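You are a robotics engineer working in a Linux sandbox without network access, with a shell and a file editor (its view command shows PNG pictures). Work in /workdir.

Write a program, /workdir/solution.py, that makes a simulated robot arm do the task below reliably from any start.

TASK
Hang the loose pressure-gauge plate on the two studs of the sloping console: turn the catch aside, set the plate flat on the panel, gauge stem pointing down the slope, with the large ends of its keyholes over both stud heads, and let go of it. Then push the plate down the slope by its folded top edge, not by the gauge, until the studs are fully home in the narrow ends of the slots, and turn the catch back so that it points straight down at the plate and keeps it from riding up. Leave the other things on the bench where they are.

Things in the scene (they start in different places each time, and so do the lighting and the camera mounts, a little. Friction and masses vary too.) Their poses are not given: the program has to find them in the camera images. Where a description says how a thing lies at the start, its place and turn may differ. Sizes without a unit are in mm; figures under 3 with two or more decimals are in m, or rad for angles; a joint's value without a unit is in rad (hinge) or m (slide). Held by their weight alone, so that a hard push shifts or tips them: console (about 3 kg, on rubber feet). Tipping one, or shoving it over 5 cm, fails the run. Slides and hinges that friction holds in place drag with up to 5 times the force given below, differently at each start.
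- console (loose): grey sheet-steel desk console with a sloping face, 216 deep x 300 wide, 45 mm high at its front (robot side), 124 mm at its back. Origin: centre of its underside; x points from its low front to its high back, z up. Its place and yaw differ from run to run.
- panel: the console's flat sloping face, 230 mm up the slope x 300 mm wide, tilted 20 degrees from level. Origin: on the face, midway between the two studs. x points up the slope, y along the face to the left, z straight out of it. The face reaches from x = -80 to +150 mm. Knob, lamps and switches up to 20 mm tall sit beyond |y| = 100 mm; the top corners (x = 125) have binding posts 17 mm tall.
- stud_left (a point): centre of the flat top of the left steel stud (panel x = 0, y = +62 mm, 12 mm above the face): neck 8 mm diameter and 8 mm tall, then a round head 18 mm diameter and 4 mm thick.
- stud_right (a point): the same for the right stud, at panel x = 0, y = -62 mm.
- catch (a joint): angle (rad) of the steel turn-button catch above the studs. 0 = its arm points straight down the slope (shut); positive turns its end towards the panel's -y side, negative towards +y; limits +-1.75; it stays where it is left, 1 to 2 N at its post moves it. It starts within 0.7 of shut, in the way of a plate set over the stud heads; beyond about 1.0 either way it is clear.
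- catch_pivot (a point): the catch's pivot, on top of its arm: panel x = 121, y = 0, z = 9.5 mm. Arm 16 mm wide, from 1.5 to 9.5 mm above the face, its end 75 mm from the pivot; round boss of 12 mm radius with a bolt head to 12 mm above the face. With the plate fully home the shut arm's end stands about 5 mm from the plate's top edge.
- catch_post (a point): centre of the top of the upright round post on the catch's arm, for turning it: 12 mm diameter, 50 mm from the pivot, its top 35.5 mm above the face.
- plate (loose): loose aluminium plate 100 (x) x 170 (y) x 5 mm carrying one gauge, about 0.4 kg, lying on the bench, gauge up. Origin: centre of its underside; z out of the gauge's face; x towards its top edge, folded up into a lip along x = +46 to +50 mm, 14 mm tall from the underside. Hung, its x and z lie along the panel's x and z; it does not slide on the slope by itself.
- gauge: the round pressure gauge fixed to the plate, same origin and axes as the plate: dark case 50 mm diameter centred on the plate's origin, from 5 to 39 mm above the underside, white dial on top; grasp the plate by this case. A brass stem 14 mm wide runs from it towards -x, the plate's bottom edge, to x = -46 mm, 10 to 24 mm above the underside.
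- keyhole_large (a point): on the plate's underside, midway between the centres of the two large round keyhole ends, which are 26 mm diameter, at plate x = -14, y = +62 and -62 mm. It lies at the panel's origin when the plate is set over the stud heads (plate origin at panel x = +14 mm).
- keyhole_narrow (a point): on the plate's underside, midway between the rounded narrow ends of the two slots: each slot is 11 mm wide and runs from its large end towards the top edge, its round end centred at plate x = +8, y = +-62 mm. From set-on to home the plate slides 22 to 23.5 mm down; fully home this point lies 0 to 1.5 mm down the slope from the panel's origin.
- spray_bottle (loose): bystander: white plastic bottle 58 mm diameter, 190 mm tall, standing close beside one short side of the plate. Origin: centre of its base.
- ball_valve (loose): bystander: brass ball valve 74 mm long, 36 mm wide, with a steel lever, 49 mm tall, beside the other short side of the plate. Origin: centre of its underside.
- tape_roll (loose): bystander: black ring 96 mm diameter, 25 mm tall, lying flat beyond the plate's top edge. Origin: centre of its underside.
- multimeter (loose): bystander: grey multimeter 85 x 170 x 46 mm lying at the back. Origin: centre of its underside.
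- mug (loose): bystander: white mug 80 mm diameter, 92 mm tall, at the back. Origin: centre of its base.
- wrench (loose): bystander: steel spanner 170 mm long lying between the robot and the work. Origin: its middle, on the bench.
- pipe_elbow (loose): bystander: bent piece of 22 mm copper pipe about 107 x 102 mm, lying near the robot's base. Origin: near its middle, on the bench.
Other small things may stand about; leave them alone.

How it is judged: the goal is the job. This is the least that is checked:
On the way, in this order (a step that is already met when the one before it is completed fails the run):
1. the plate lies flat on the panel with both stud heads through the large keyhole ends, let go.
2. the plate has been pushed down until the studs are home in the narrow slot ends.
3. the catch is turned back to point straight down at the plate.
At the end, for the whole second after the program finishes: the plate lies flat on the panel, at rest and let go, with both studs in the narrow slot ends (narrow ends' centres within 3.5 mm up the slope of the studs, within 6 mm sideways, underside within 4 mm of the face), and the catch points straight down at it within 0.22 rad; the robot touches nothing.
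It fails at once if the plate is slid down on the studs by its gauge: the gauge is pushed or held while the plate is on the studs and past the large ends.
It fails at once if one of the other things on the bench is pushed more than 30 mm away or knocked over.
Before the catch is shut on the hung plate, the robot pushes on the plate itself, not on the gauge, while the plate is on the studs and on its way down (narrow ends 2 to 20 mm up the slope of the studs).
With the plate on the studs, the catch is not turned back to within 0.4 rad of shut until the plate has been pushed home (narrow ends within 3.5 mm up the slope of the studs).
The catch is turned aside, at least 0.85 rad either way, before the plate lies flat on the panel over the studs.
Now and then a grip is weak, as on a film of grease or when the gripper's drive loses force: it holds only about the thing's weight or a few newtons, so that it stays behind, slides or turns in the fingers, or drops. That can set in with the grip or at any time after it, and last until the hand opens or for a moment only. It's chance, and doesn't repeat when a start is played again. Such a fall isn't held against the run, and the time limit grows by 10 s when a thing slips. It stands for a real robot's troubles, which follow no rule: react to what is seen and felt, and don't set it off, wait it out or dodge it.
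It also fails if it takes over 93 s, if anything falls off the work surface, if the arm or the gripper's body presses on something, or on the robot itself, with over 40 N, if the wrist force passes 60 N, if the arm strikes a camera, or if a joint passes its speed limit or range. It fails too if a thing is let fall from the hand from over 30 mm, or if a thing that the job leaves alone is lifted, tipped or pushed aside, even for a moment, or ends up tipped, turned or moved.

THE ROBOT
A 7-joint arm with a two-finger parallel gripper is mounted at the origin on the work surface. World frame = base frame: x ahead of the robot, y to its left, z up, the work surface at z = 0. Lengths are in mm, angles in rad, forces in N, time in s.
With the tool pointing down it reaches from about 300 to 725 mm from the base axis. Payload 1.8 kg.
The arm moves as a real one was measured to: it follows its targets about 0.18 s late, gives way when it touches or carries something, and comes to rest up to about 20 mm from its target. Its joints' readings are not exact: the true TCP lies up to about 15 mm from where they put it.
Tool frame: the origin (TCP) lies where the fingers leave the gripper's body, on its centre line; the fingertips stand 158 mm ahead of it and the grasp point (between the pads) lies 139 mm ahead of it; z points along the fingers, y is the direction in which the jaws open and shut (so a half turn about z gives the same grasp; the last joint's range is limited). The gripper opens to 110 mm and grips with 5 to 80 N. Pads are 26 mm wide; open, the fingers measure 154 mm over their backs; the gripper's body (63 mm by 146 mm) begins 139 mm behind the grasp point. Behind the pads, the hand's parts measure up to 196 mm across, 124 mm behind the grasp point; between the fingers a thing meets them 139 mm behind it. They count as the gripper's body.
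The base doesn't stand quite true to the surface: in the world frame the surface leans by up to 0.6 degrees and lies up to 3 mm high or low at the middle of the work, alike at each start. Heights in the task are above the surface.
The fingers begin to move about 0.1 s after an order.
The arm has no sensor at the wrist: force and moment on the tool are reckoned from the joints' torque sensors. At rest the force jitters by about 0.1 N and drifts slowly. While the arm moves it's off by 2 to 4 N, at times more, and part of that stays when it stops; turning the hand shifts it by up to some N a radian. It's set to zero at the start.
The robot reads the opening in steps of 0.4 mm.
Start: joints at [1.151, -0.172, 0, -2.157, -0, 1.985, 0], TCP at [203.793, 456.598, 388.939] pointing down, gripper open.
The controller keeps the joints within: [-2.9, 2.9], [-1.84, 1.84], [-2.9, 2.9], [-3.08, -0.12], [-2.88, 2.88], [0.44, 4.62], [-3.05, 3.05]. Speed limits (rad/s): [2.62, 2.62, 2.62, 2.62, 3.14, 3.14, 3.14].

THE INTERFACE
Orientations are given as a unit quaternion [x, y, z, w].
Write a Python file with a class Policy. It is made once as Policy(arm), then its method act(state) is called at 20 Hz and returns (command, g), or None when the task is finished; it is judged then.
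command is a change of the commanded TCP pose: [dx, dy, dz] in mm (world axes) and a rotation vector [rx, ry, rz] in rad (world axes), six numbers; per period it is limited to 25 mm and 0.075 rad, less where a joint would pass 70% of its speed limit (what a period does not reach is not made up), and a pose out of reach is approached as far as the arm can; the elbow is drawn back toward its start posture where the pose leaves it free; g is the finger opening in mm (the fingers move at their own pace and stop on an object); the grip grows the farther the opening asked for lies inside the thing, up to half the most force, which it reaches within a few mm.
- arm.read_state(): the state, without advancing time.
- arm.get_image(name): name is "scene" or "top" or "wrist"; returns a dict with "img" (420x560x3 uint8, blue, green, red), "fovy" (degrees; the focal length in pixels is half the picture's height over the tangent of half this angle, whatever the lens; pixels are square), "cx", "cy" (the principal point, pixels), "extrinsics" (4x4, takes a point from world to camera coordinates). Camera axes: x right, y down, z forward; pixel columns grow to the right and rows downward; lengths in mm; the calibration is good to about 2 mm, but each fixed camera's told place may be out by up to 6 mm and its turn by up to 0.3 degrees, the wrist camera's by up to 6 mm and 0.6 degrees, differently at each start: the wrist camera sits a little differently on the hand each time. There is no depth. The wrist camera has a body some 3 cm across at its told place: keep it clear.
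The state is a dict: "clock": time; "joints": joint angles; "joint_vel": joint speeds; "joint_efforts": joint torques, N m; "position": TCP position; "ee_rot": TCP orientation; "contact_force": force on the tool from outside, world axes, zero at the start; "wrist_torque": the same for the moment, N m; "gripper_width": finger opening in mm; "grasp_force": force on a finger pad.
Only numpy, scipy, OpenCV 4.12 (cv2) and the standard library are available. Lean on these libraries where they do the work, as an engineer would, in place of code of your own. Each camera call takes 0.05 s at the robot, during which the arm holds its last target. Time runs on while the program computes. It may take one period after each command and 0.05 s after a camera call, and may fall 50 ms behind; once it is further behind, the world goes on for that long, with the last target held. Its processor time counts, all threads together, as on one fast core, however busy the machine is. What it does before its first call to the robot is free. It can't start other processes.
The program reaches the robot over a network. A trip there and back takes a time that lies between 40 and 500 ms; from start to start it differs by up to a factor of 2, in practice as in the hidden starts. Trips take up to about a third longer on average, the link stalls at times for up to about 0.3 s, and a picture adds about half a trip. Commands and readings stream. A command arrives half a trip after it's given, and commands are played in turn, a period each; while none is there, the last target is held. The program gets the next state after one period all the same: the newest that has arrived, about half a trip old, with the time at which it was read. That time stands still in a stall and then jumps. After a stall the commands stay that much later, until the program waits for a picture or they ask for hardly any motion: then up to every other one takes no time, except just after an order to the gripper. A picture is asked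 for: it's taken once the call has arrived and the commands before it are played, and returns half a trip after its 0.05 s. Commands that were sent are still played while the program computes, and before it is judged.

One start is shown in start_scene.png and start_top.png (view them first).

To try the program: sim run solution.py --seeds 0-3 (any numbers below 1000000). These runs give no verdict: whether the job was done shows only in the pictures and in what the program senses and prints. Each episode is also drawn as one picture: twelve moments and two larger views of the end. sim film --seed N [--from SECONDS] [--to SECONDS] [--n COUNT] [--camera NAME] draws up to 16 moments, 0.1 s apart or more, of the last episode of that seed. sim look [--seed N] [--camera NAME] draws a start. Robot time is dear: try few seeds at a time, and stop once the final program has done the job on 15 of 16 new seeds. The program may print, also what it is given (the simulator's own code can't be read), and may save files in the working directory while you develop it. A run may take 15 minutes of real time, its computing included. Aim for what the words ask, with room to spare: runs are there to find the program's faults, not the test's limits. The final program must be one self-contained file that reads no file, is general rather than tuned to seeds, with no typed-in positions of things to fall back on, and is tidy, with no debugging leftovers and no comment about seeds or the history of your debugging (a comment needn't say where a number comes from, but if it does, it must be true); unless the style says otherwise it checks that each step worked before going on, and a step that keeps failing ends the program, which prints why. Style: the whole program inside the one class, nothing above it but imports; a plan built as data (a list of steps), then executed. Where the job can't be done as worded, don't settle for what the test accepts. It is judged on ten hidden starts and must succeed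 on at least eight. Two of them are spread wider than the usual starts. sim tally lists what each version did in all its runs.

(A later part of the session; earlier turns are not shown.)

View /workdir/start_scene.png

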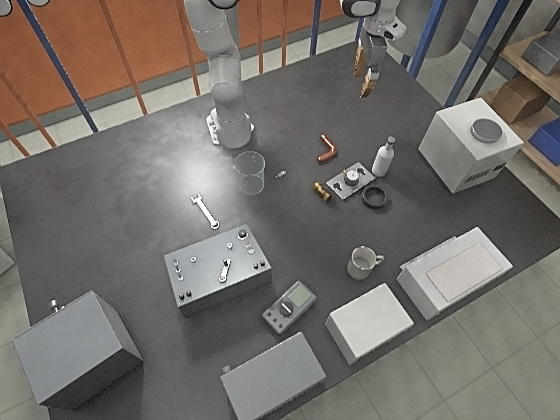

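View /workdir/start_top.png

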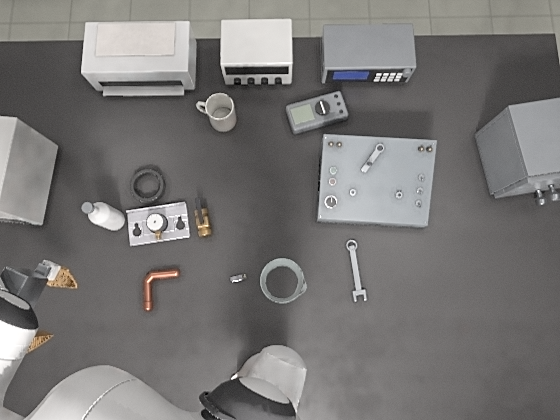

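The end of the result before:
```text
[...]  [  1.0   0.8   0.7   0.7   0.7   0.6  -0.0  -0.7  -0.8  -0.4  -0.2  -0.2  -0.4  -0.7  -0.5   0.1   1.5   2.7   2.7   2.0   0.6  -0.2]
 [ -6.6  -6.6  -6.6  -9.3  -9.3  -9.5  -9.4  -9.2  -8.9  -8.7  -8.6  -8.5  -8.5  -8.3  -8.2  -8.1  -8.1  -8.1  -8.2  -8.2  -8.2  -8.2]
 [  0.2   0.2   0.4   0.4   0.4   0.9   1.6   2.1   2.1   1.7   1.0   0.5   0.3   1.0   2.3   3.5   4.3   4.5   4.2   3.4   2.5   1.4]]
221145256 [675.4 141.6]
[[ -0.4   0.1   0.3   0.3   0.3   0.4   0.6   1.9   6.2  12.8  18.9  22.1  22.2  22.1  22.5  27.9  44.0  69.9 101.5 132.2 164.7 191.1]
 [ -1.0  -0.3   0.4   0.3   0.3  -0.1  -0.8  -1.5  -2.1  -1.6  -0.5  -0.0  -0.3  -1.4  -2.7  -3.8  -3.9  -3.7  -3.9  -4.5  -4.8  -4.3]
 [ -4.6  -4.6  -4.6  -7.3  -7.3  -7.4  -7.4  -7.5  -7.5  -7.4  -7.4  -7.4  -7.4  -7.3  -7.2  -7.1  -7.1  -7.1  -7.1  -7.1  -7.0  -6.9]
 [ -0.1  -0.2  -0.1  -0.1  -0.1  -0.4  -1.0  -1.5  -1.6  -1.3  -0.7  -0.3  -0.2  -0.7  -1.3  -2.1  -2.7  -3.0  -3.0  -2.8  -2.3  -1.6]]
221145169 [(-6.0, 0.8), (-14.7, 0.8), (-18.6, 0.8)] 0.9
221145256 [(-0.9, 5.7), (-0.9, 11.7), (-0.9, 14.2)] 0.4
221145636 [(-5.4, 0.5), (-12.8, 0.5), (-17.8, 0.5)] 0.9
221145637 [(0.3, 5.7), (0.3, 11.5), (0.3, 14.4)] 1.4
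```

```bash
cd /workdir; awk 'length>120{print "long",FNR}' solution.py; md5sum solution.py; sim run solution.py --seeds 1000-1007 | tee f1.txt; sim run solution.py --seeds 1008-1015 | tee f2.txt
```

```text
f390b753c6367f9ddef3370c82fabd5e  solution.py
seed 1000: ran (55.76 s, 0.12 s of it while the program computed)
  peaks (forces smoothed over 0.04 s; joint_speed as a share of its limit): {'wrist_N': 8.39, 'joint_speed': 0.36}
  printed:
    Done: narrow ends 1.5 mm down the slope of the studs and 0.1 mm sideways, catch at 0.02 rad.
seed 1001: ran (55.81 s, 0.1 s of it while the program computed)
  peaks (forces smoothed over 0.04 s; joint_speed as a share of its limit): {'wrist_N': 8.46, 'joint_speed': 0.36}
  printed:
    Done: narrow ends 1.8 mm down the slope of the studs and 0.4 mm sideways, catch at 0.00 rad.
seed 1002: ran (53.06 s, 0.1 s of it while the program computed)
  peaks (forces smoothed over 0.04 s; joint_speed as a share of its limit): {'wrist_N': 9.0, 'joint_speed': 0.59}
  printed:
    Done: narrow ends 1.1 mm down the slope of the studs and 0.8 mm sideways, catch at 0.01 rad.
seed 1003: ran (55.4 s, 0.12 s of it while the program computed)
  peaks (forces smoothed over 0.04 s; joint_speed as a share of its limit): {'wrist_N': 8.09, 'joint_speed': 0.41}
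  printed:
    Done: narrow ends 1.8 mm down the slope of the studs and 0.3 mm sideways, catch at -0.04 rad.
seed 1004: ran (52.06 s, 0.08 s of it while the program computed)
  peaks (forces smoothed over 0.04 s; joint_speed as a share of its limit): {'wrist_N': 8.03, 'joint_speed': 0.44}
  printed:
    Done: narrow ends 1.6 mm down the slope of the studs and 0.4 mm sideways, catch at -0.01 rad.
seed 1005: ran (54.64 s, 0.08 s of it while the program computed)
  peaks (forces smoothed over 0.04 s; joint_speed as a share of its limit): {'wrist_N': 7.57, 'joint_speed': 0.34}
  printed:
    Done: narrow ends 2.0 mm down the slope of the studs and 0.6 mm sideways, catch at 0.01 rad.
seed 1006: ran (73.17 s, 0.11 s of it while the program computed)
  peaks (forces smoothed over 0.04 s; joint_speed as a share of its limit): {'wrist_N': 7.8, 'joint_speed': 0.45}
  printed:
    'pick up the plate' failed, trying again: the plate is not between the fingers
    'pick up the plate' failed, trying again: the plate is not between the fingers
    Done: narrow ends 1.5 mm down the slope of the studs and 0.3 mm sideways, catch at 0.00 rad.
seed 1007: ran (54.79 s, 0.12 s of it while the program computed)
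  peaks (forces smoothed over 0.04 s; joint_speed as a share of its limit): {'wrist_N': 8.6, 'joint_speed': 0.38}
  printed:
    Done: narrow ends 1.4 mm down the slope of the studs and 0.1 mm sideways, catch at 0.04 rad.
seed 1000 drawn, picture: /workdir/pics/film_72_1000.png
seed 1001 drawn, picture: /workdir/pics/film_72_1001.png
seed 1002 drawn, picture: /workdir/pics/film_72_1002.png
seed 1003 drawn, picture: /workdir/pics/film_72_1003.png
seed 1004 drawn, picture: /workdir/pics/film_72_1004.png
seed 1005 drawn, picture: /workdir/pics/film_72_1005.png
seed 1006 drawn, picture: /workdir/pics/film_72_1006.png
seed 1007 drawn, picture: /workdir/pics/film_72_1007.png
8 run
seed 1008: ran (54.55 s, 0.12 s of it while the program computed)
  peaks (forces smoothed over 0.04 s; joint_speed as a share of its limit): {'wrist_N': 8.68, 'joint_speed': 0.58}
  printed:
    Done: narrow ends 1.6 mm down the slope of the studs and 0.9 mm sideways, catch at -0.01 rad.
seed 1009: ran (53.08 s, 0.1 s of it while the program computed)
  peaks (forces smoothed over 0.04 s; joint_speed as a share of its limit): {'wrist_N': 9.68, 'joint_speed': 0.44}
  printed:
    Done: narrow ends 0.5 mm down the slope of the studs and 1.6 mm sideways, catch at 0.01 rad.
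seed 1010: ran (57.72 s, 0.1 s of it while the program computed)
  peaks (forces smoothed over 0.04 s; joint_speed as a share of its limit): {'wrist_N': 9.6, 'joint_speed': 0.46}
  printed:
    Done: narrow ends 1.2 mm down the slope of the studs and 0.1 mm sideways, catch at -0.01 rad.
seed 1011: ran (58.52 s, 0.1 s of it while the program computed)
  peaks (forces smoothed over 0.04 s; joint_speed as a share of its limit): {'wrist_N': 8.13, 'joint_speed': 0.39}
  printed:
    Done: narrow ends 1.3 mm down the slope of the studs and 0.3 mm sideways, catch at 0.01 rad.
seed 1012: ran (63.15 s, 0.47 s of it while the program computed)
  peaks (forces smoothed over 0.04 s; joint_speed as a share of its limit): {'wrist_N': 7.46, 'joint_speed': 0.36}
  printed:
    'pick up the plate' failed, trying again: the plate is not between the fingers
    Done: narrow ends 1.5 mm down the slope of the studs and 0.7 mm sideways, catch at -0.04 rad.
seed 1013: ran (55.15 s, 0.11 s of it while the program computed)
  peaks (forces smoothed over 0.04 s; joint_speed as a share of its limit): {'wrist_N': 8.15, 'joint_speed': 0.38}
  printed:
    Done: narrow ends 1.8 mm down the slope of the studs and 0.6 mm sideways, catch at -0.01 rad.
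seed 1014: ran (55.89 s, 0.11 s of it while the program computed)
  peaks (forces smoothed over 0.04 s; joint_speed as a share of its limit): {'wrist_N': 8.71, 'joint_speed': 0.35}
  printed:
    Done: narrow ends 1.4 mm down the slope of the studs and 0.6 mm sideways, catch at 0.04 rad.
seed 1015: ran (59.54 s, 0.51 s of it while the program computed)
  peaks (forces smoothed over 0.04 s; joint_speed as a share of its limit): {'wrist_N': 9.11, 'joint_speed': 0.34}
  printed:
    Done: narrow ends 1.4 mm down the slope of the studs and 0.1 mm sideways, catch at 0.04 rad.
seed 1008 drawn, picture: /workdir/pics/film_80_1008.png
seed 1009 drawn, picture: /workdir/pics/film_80_1009.png
seed 1010 drawn, picture: /workdir/pics/film_80_1010.png
seed 1011 drawn, picture: /workdir/pics/film_80_1011.png
seed 1012 drawn, picture: /workdir/pics/film_80_1012.png
seed 1013 drawn, picture: /workdir/pics/film_80_1013.png
seed 1014 drawn, picture: /workdir/pics/film_80_1014.png
seed 1015 drawn, picture: /workdir/pics/film_80_1015.png
8 run
```

```bash
cd /workdir; python3 - <<'E'
import cv2,glob,numpy as np
I=[cv2.imread(glob.glob(f'pics/film_*_{s}.png')[0]) for s in range(1000,1016)]
g=lambda L:np.vstack([np.hstack(L[i:i+4]) for i in range(0,16,4)])
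cv2.imwrite('m.png',g([i[700:1060,60:540] for i in I]))
G=lambda a:cv2.cvtColor(a,cv2.COLOR_BGR2GRAY)
cv2.imwrite('m2.png',g([cv2.resize(np.dstack([G(i[:225,:300])]*2+[G(i[450:675,900:])])[50:190,60:250],None,fx=2.5,fy=2.5,interpolation=cv2.INTER_CUBIC) for i in I]))
E
sim film --seed 1006 --from 20 --to 42 --n 16 --camera wrist; sim film --seed 1012 --from 20 --to 33 --n 16 --camera wrist; sim tally
```

View /workdir/m.png

View /workdir/m2.png

```text
picture: /workdir/pics/part_0_1006.png
picture: /workdir/pics/part_1_1012.png
version 1, probe0.py: 34 runs, on seeds 0-3,10-39; peak wrist force 0 N, highest fall 0 mm, largest shift of a thing to be left alone 0 mm
version 2, probe1.py: 2 runs, on seeds 0-1; peak wrist force 1 N, highest fall 0 mm, largest shift of a thing to be left alone 0 mm
version 3, dev.py: 1 runs, on seeds 0; peak wrist force 10 N, highest fall 0 mm, largest shift of a thing to be left alone 0 mm
version 4, probe2.py: 1 runs, on seeds 2; peak wrist force 1 N, highest fall 0 mm, largest shift of a thing to be left alone 0 mm
version 5, dev.py: 4 runs, on seeds 1-4; peak wrist force 18 N, highest fall 0 mm, largest shift of a thing to be left alone 0 mm
version 6, dev.py: 8 runs, on seeds 10-17; peak wrist force 10 N, highest fall 0 mm, largest shift of a thing to be left alone 0 mm
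version 7, droptest.py: 6 runs, on seeds 18-23; peak wrist force 9 N, highest fall 139 mm, largest shift of a thing to be left alone 23 mm
version 8, droptest.py: 1 runs, on seeds 24; peak wrist force 10 N, highest fall 0 mm, largest shift of a thing to be left alone 0 mm
version 9, dev.py: 3 runs, on seeds 25-27; peak wrist force 10 N, highest fall 0 mm, largest shift of a thing to be left alone 0 mm
version 10, dev.py: 4 runs, on seeds 28-31; peak wrist force 11 N, highest fall 0 mm, largest shift of a thing to be left alone 0 mm
version 11, solution.py as it stands: 16 runs, on seeds 1000-1015; peak wrist force 10 N, highest fall 0 mm, largest shift of a thing to be left alone 0 mm
```

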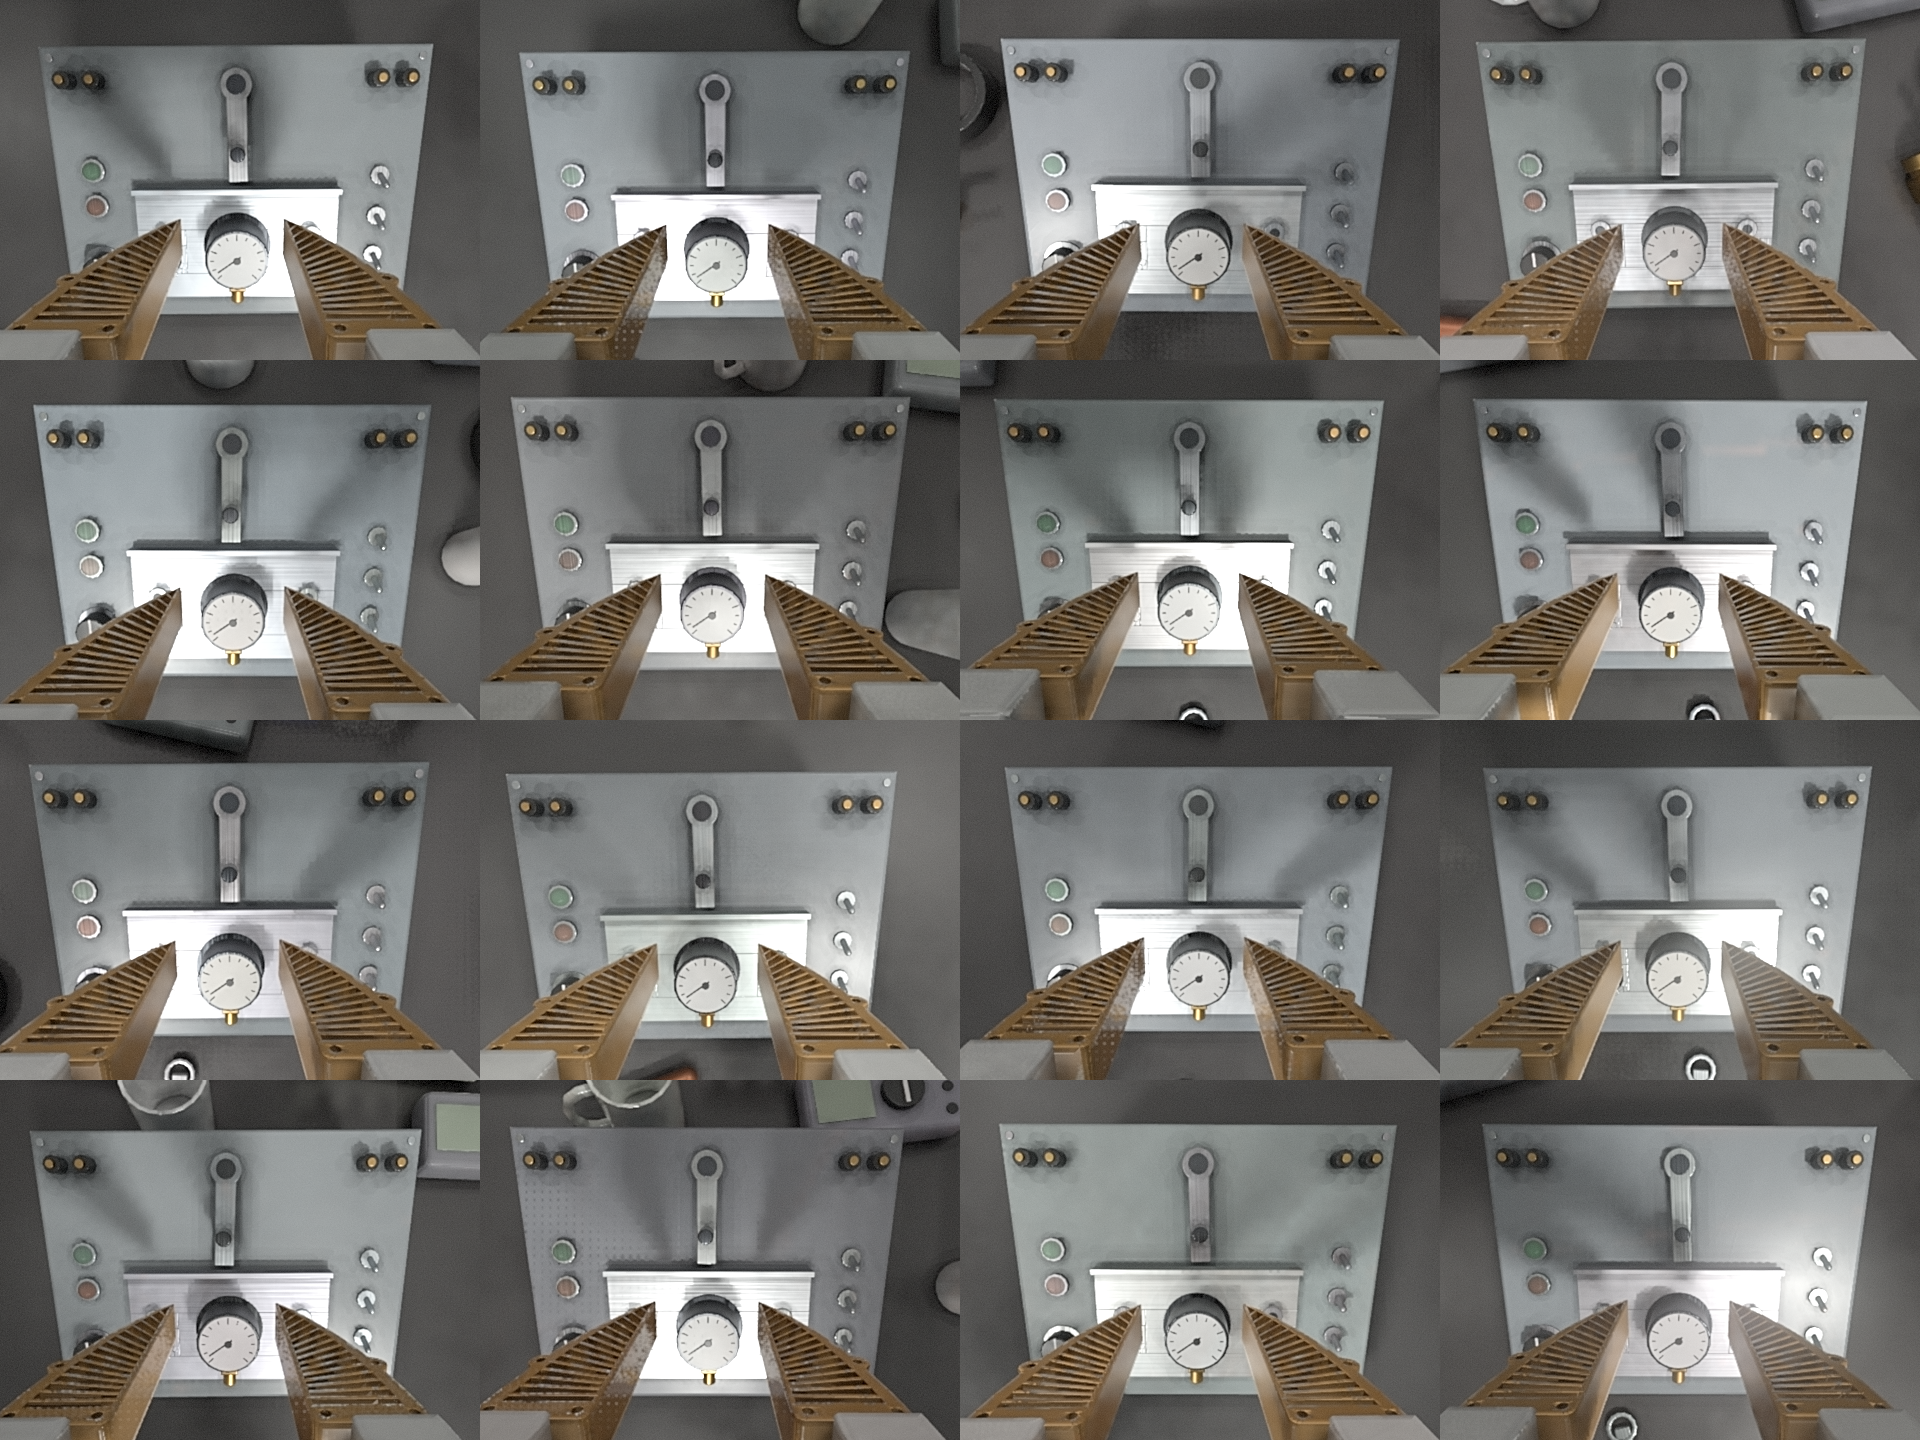

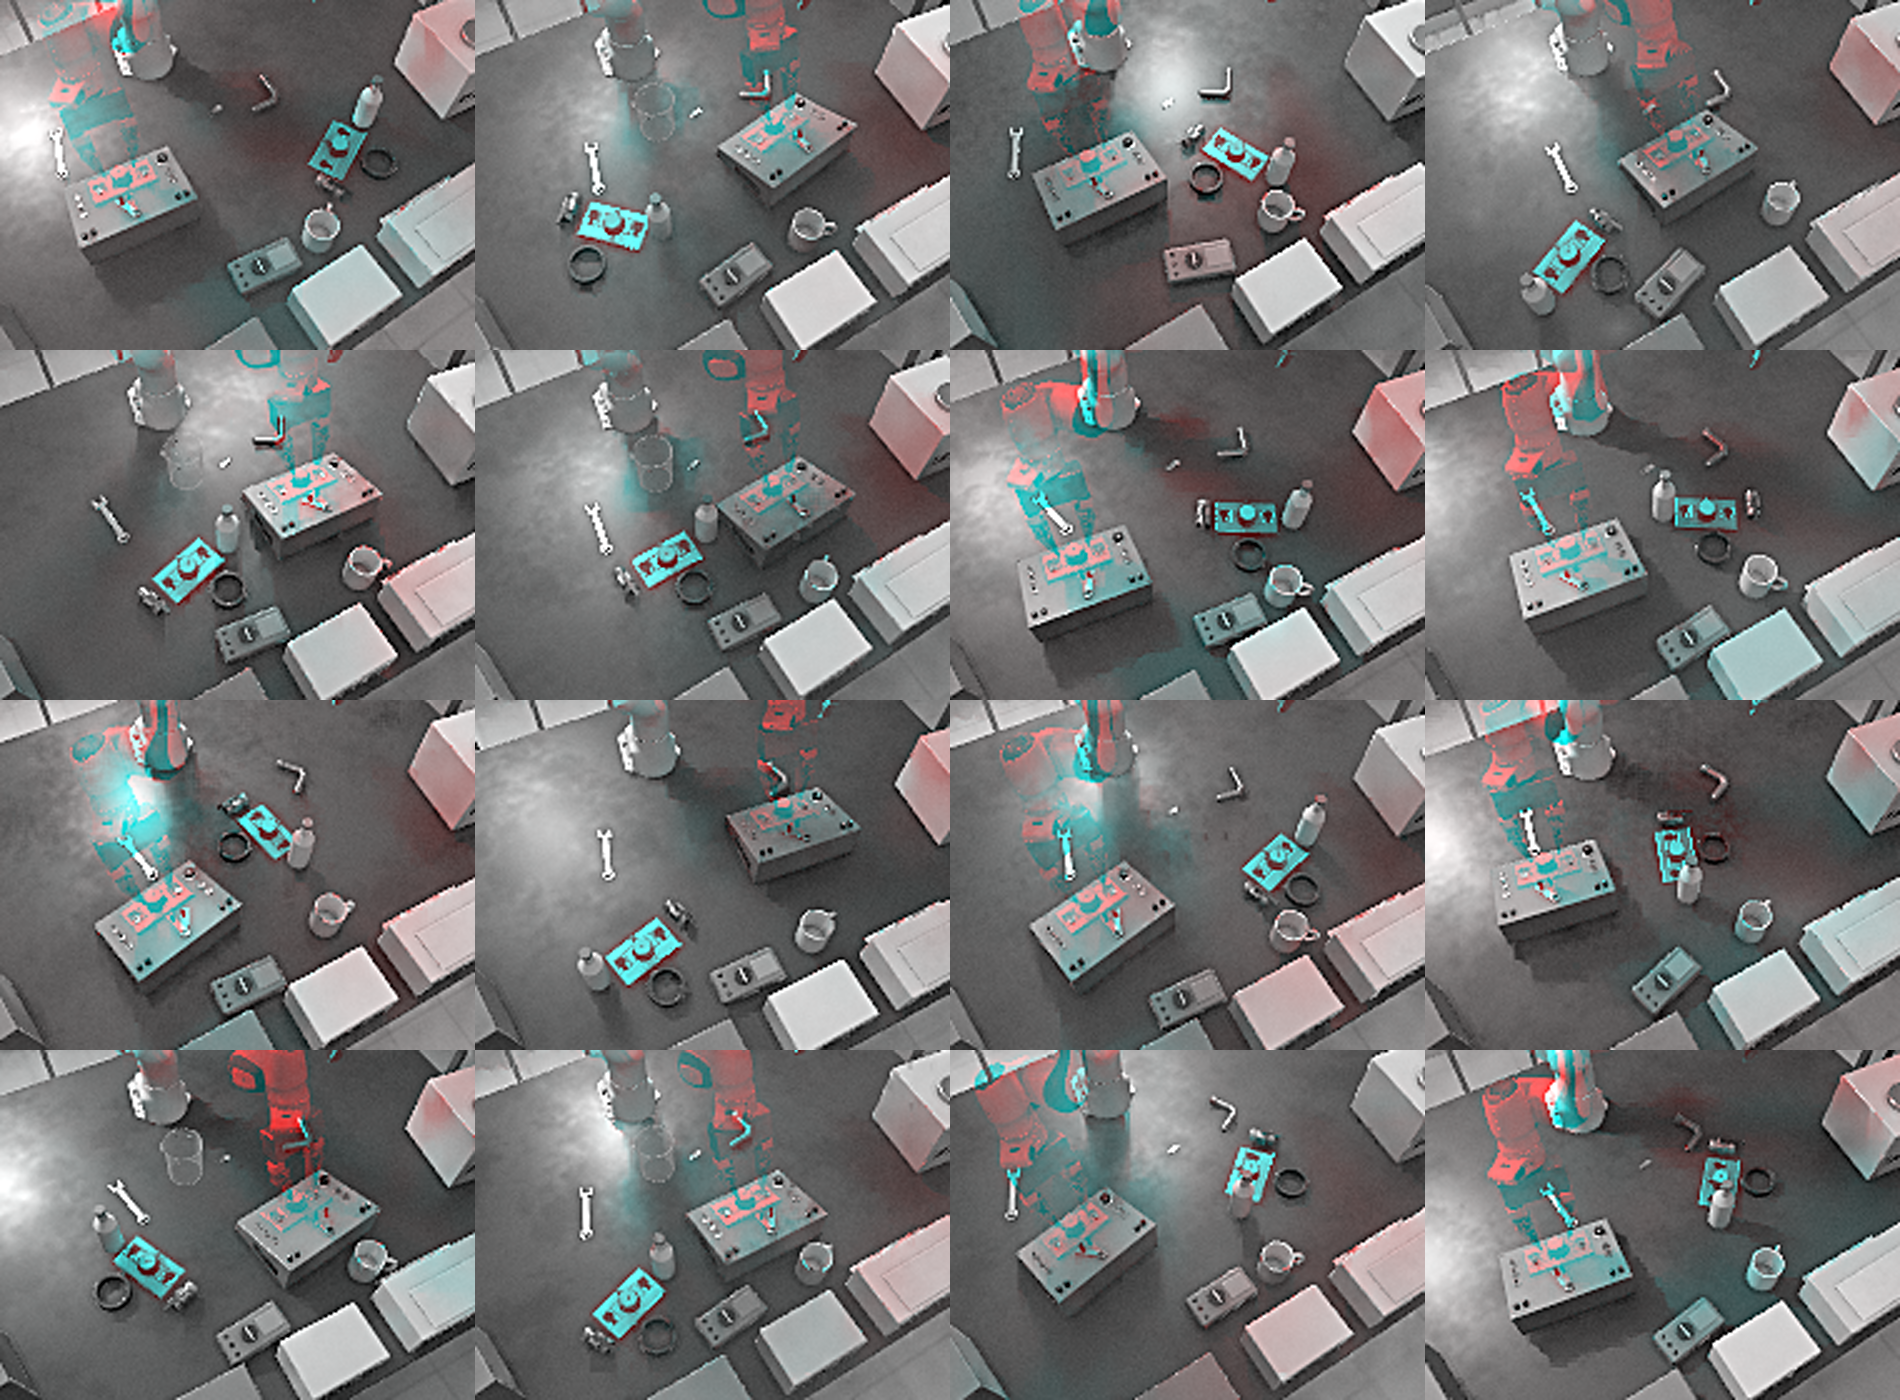

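View /workdir/pics/part_0_1006.png

View /workdir/pics/part_1_1012.png

```bash
cd /workdir; mkdir -p dev; for f in *.py *.sh *.txt m.png m2.png; do [ $f = solution.py ] || mv $f dev/; done; mv data dev/; md5sum solution.py; grep -nE "open\(|seed|pickle|print" solution.py; grep -nE "^[^ ]" solution.py; wc -l solution.py
```

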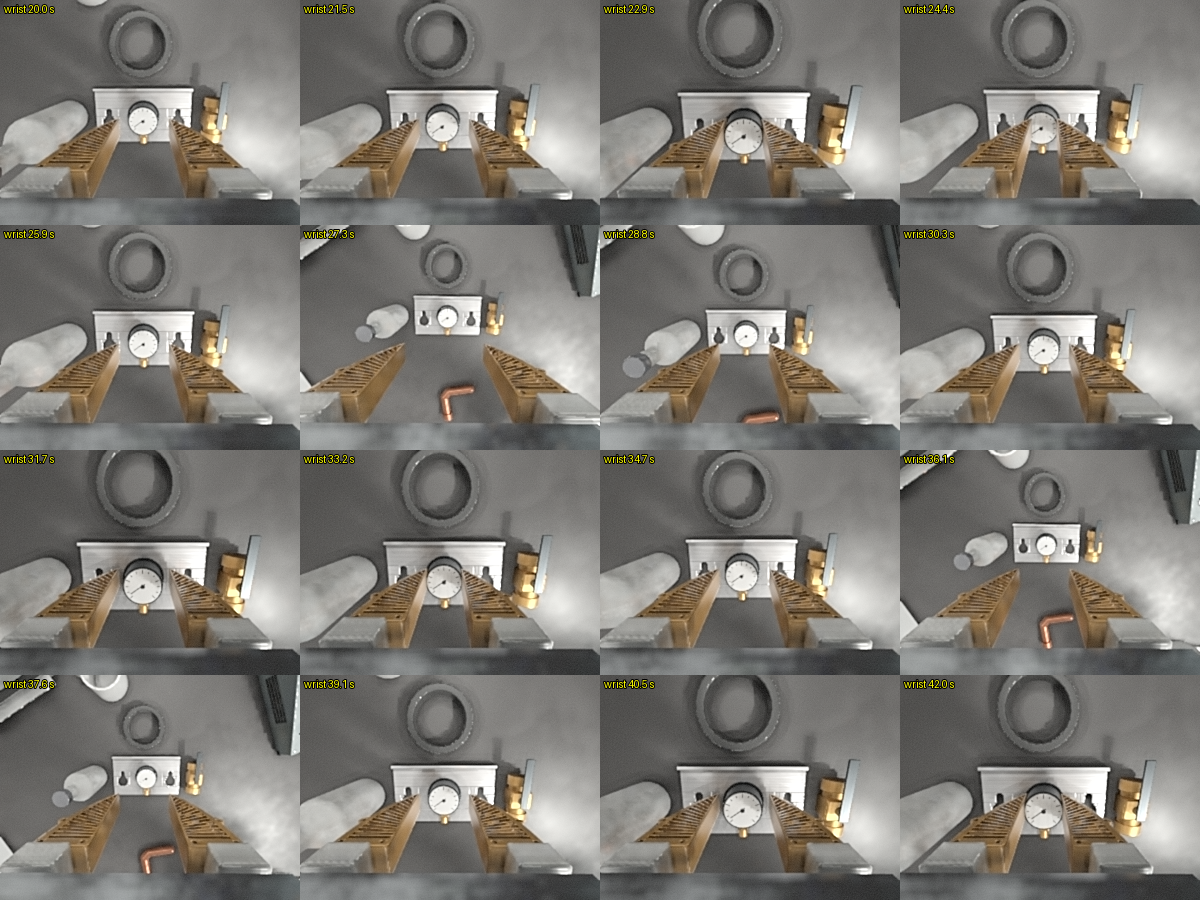

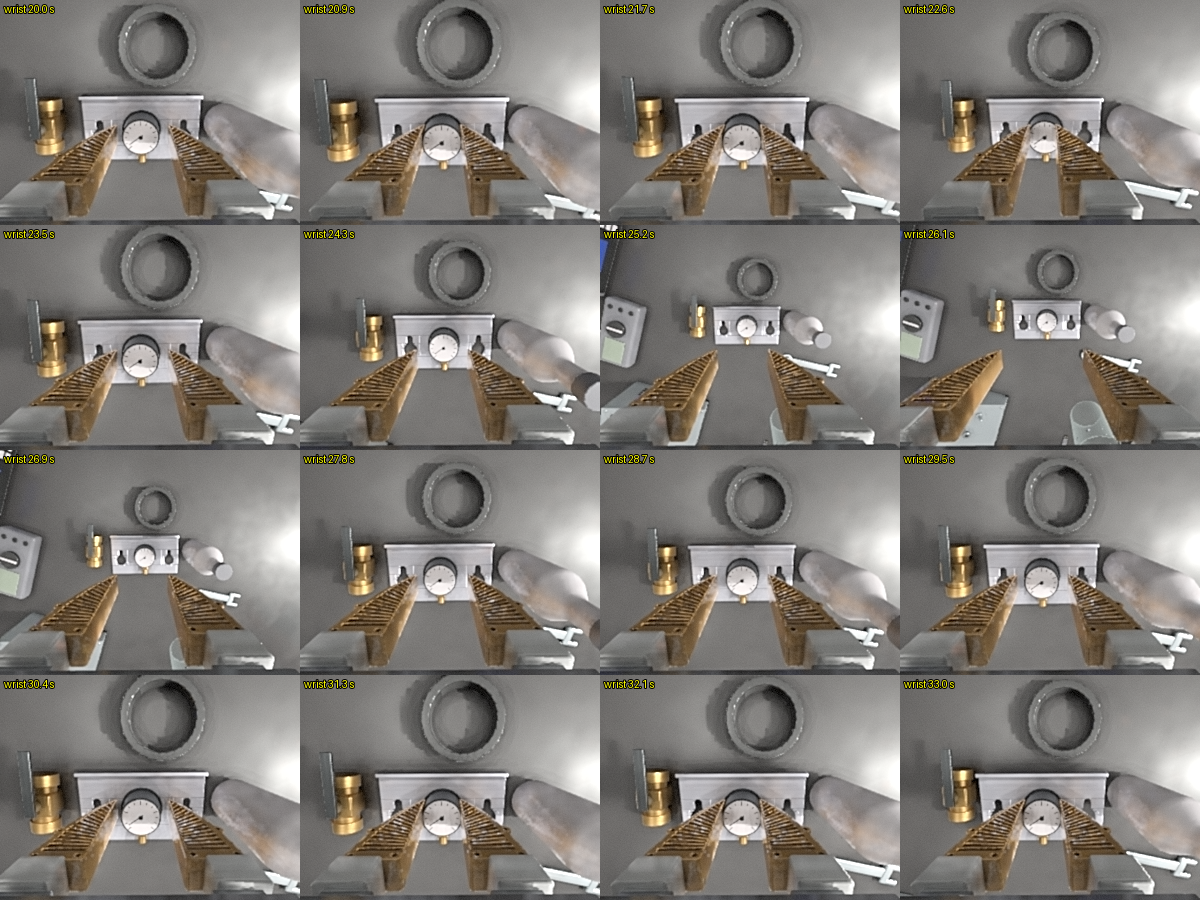

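```text
f390b753c6367f9ddef3370c82fabd5e  solution.py
145:                    print(f"Giving up: '{step['name']}' keeps failing: {why}")
147:                print(f"'{step['name']}' failed, trying again: {why}")
151:        print(f"Done: narrow ends {self.HOME_X - x:.1f} mm down the slope of the studs and {abs(y):.1f} mm sideways, "
1:from collections import deque
2:from types import SimpleNamespace
4:import cv2
5:import numpy as np
6:from numpy.linalg import inv, norm
7:from scipy.spatial.transform import Rotation
10:class Policy:
846 solution.py
```

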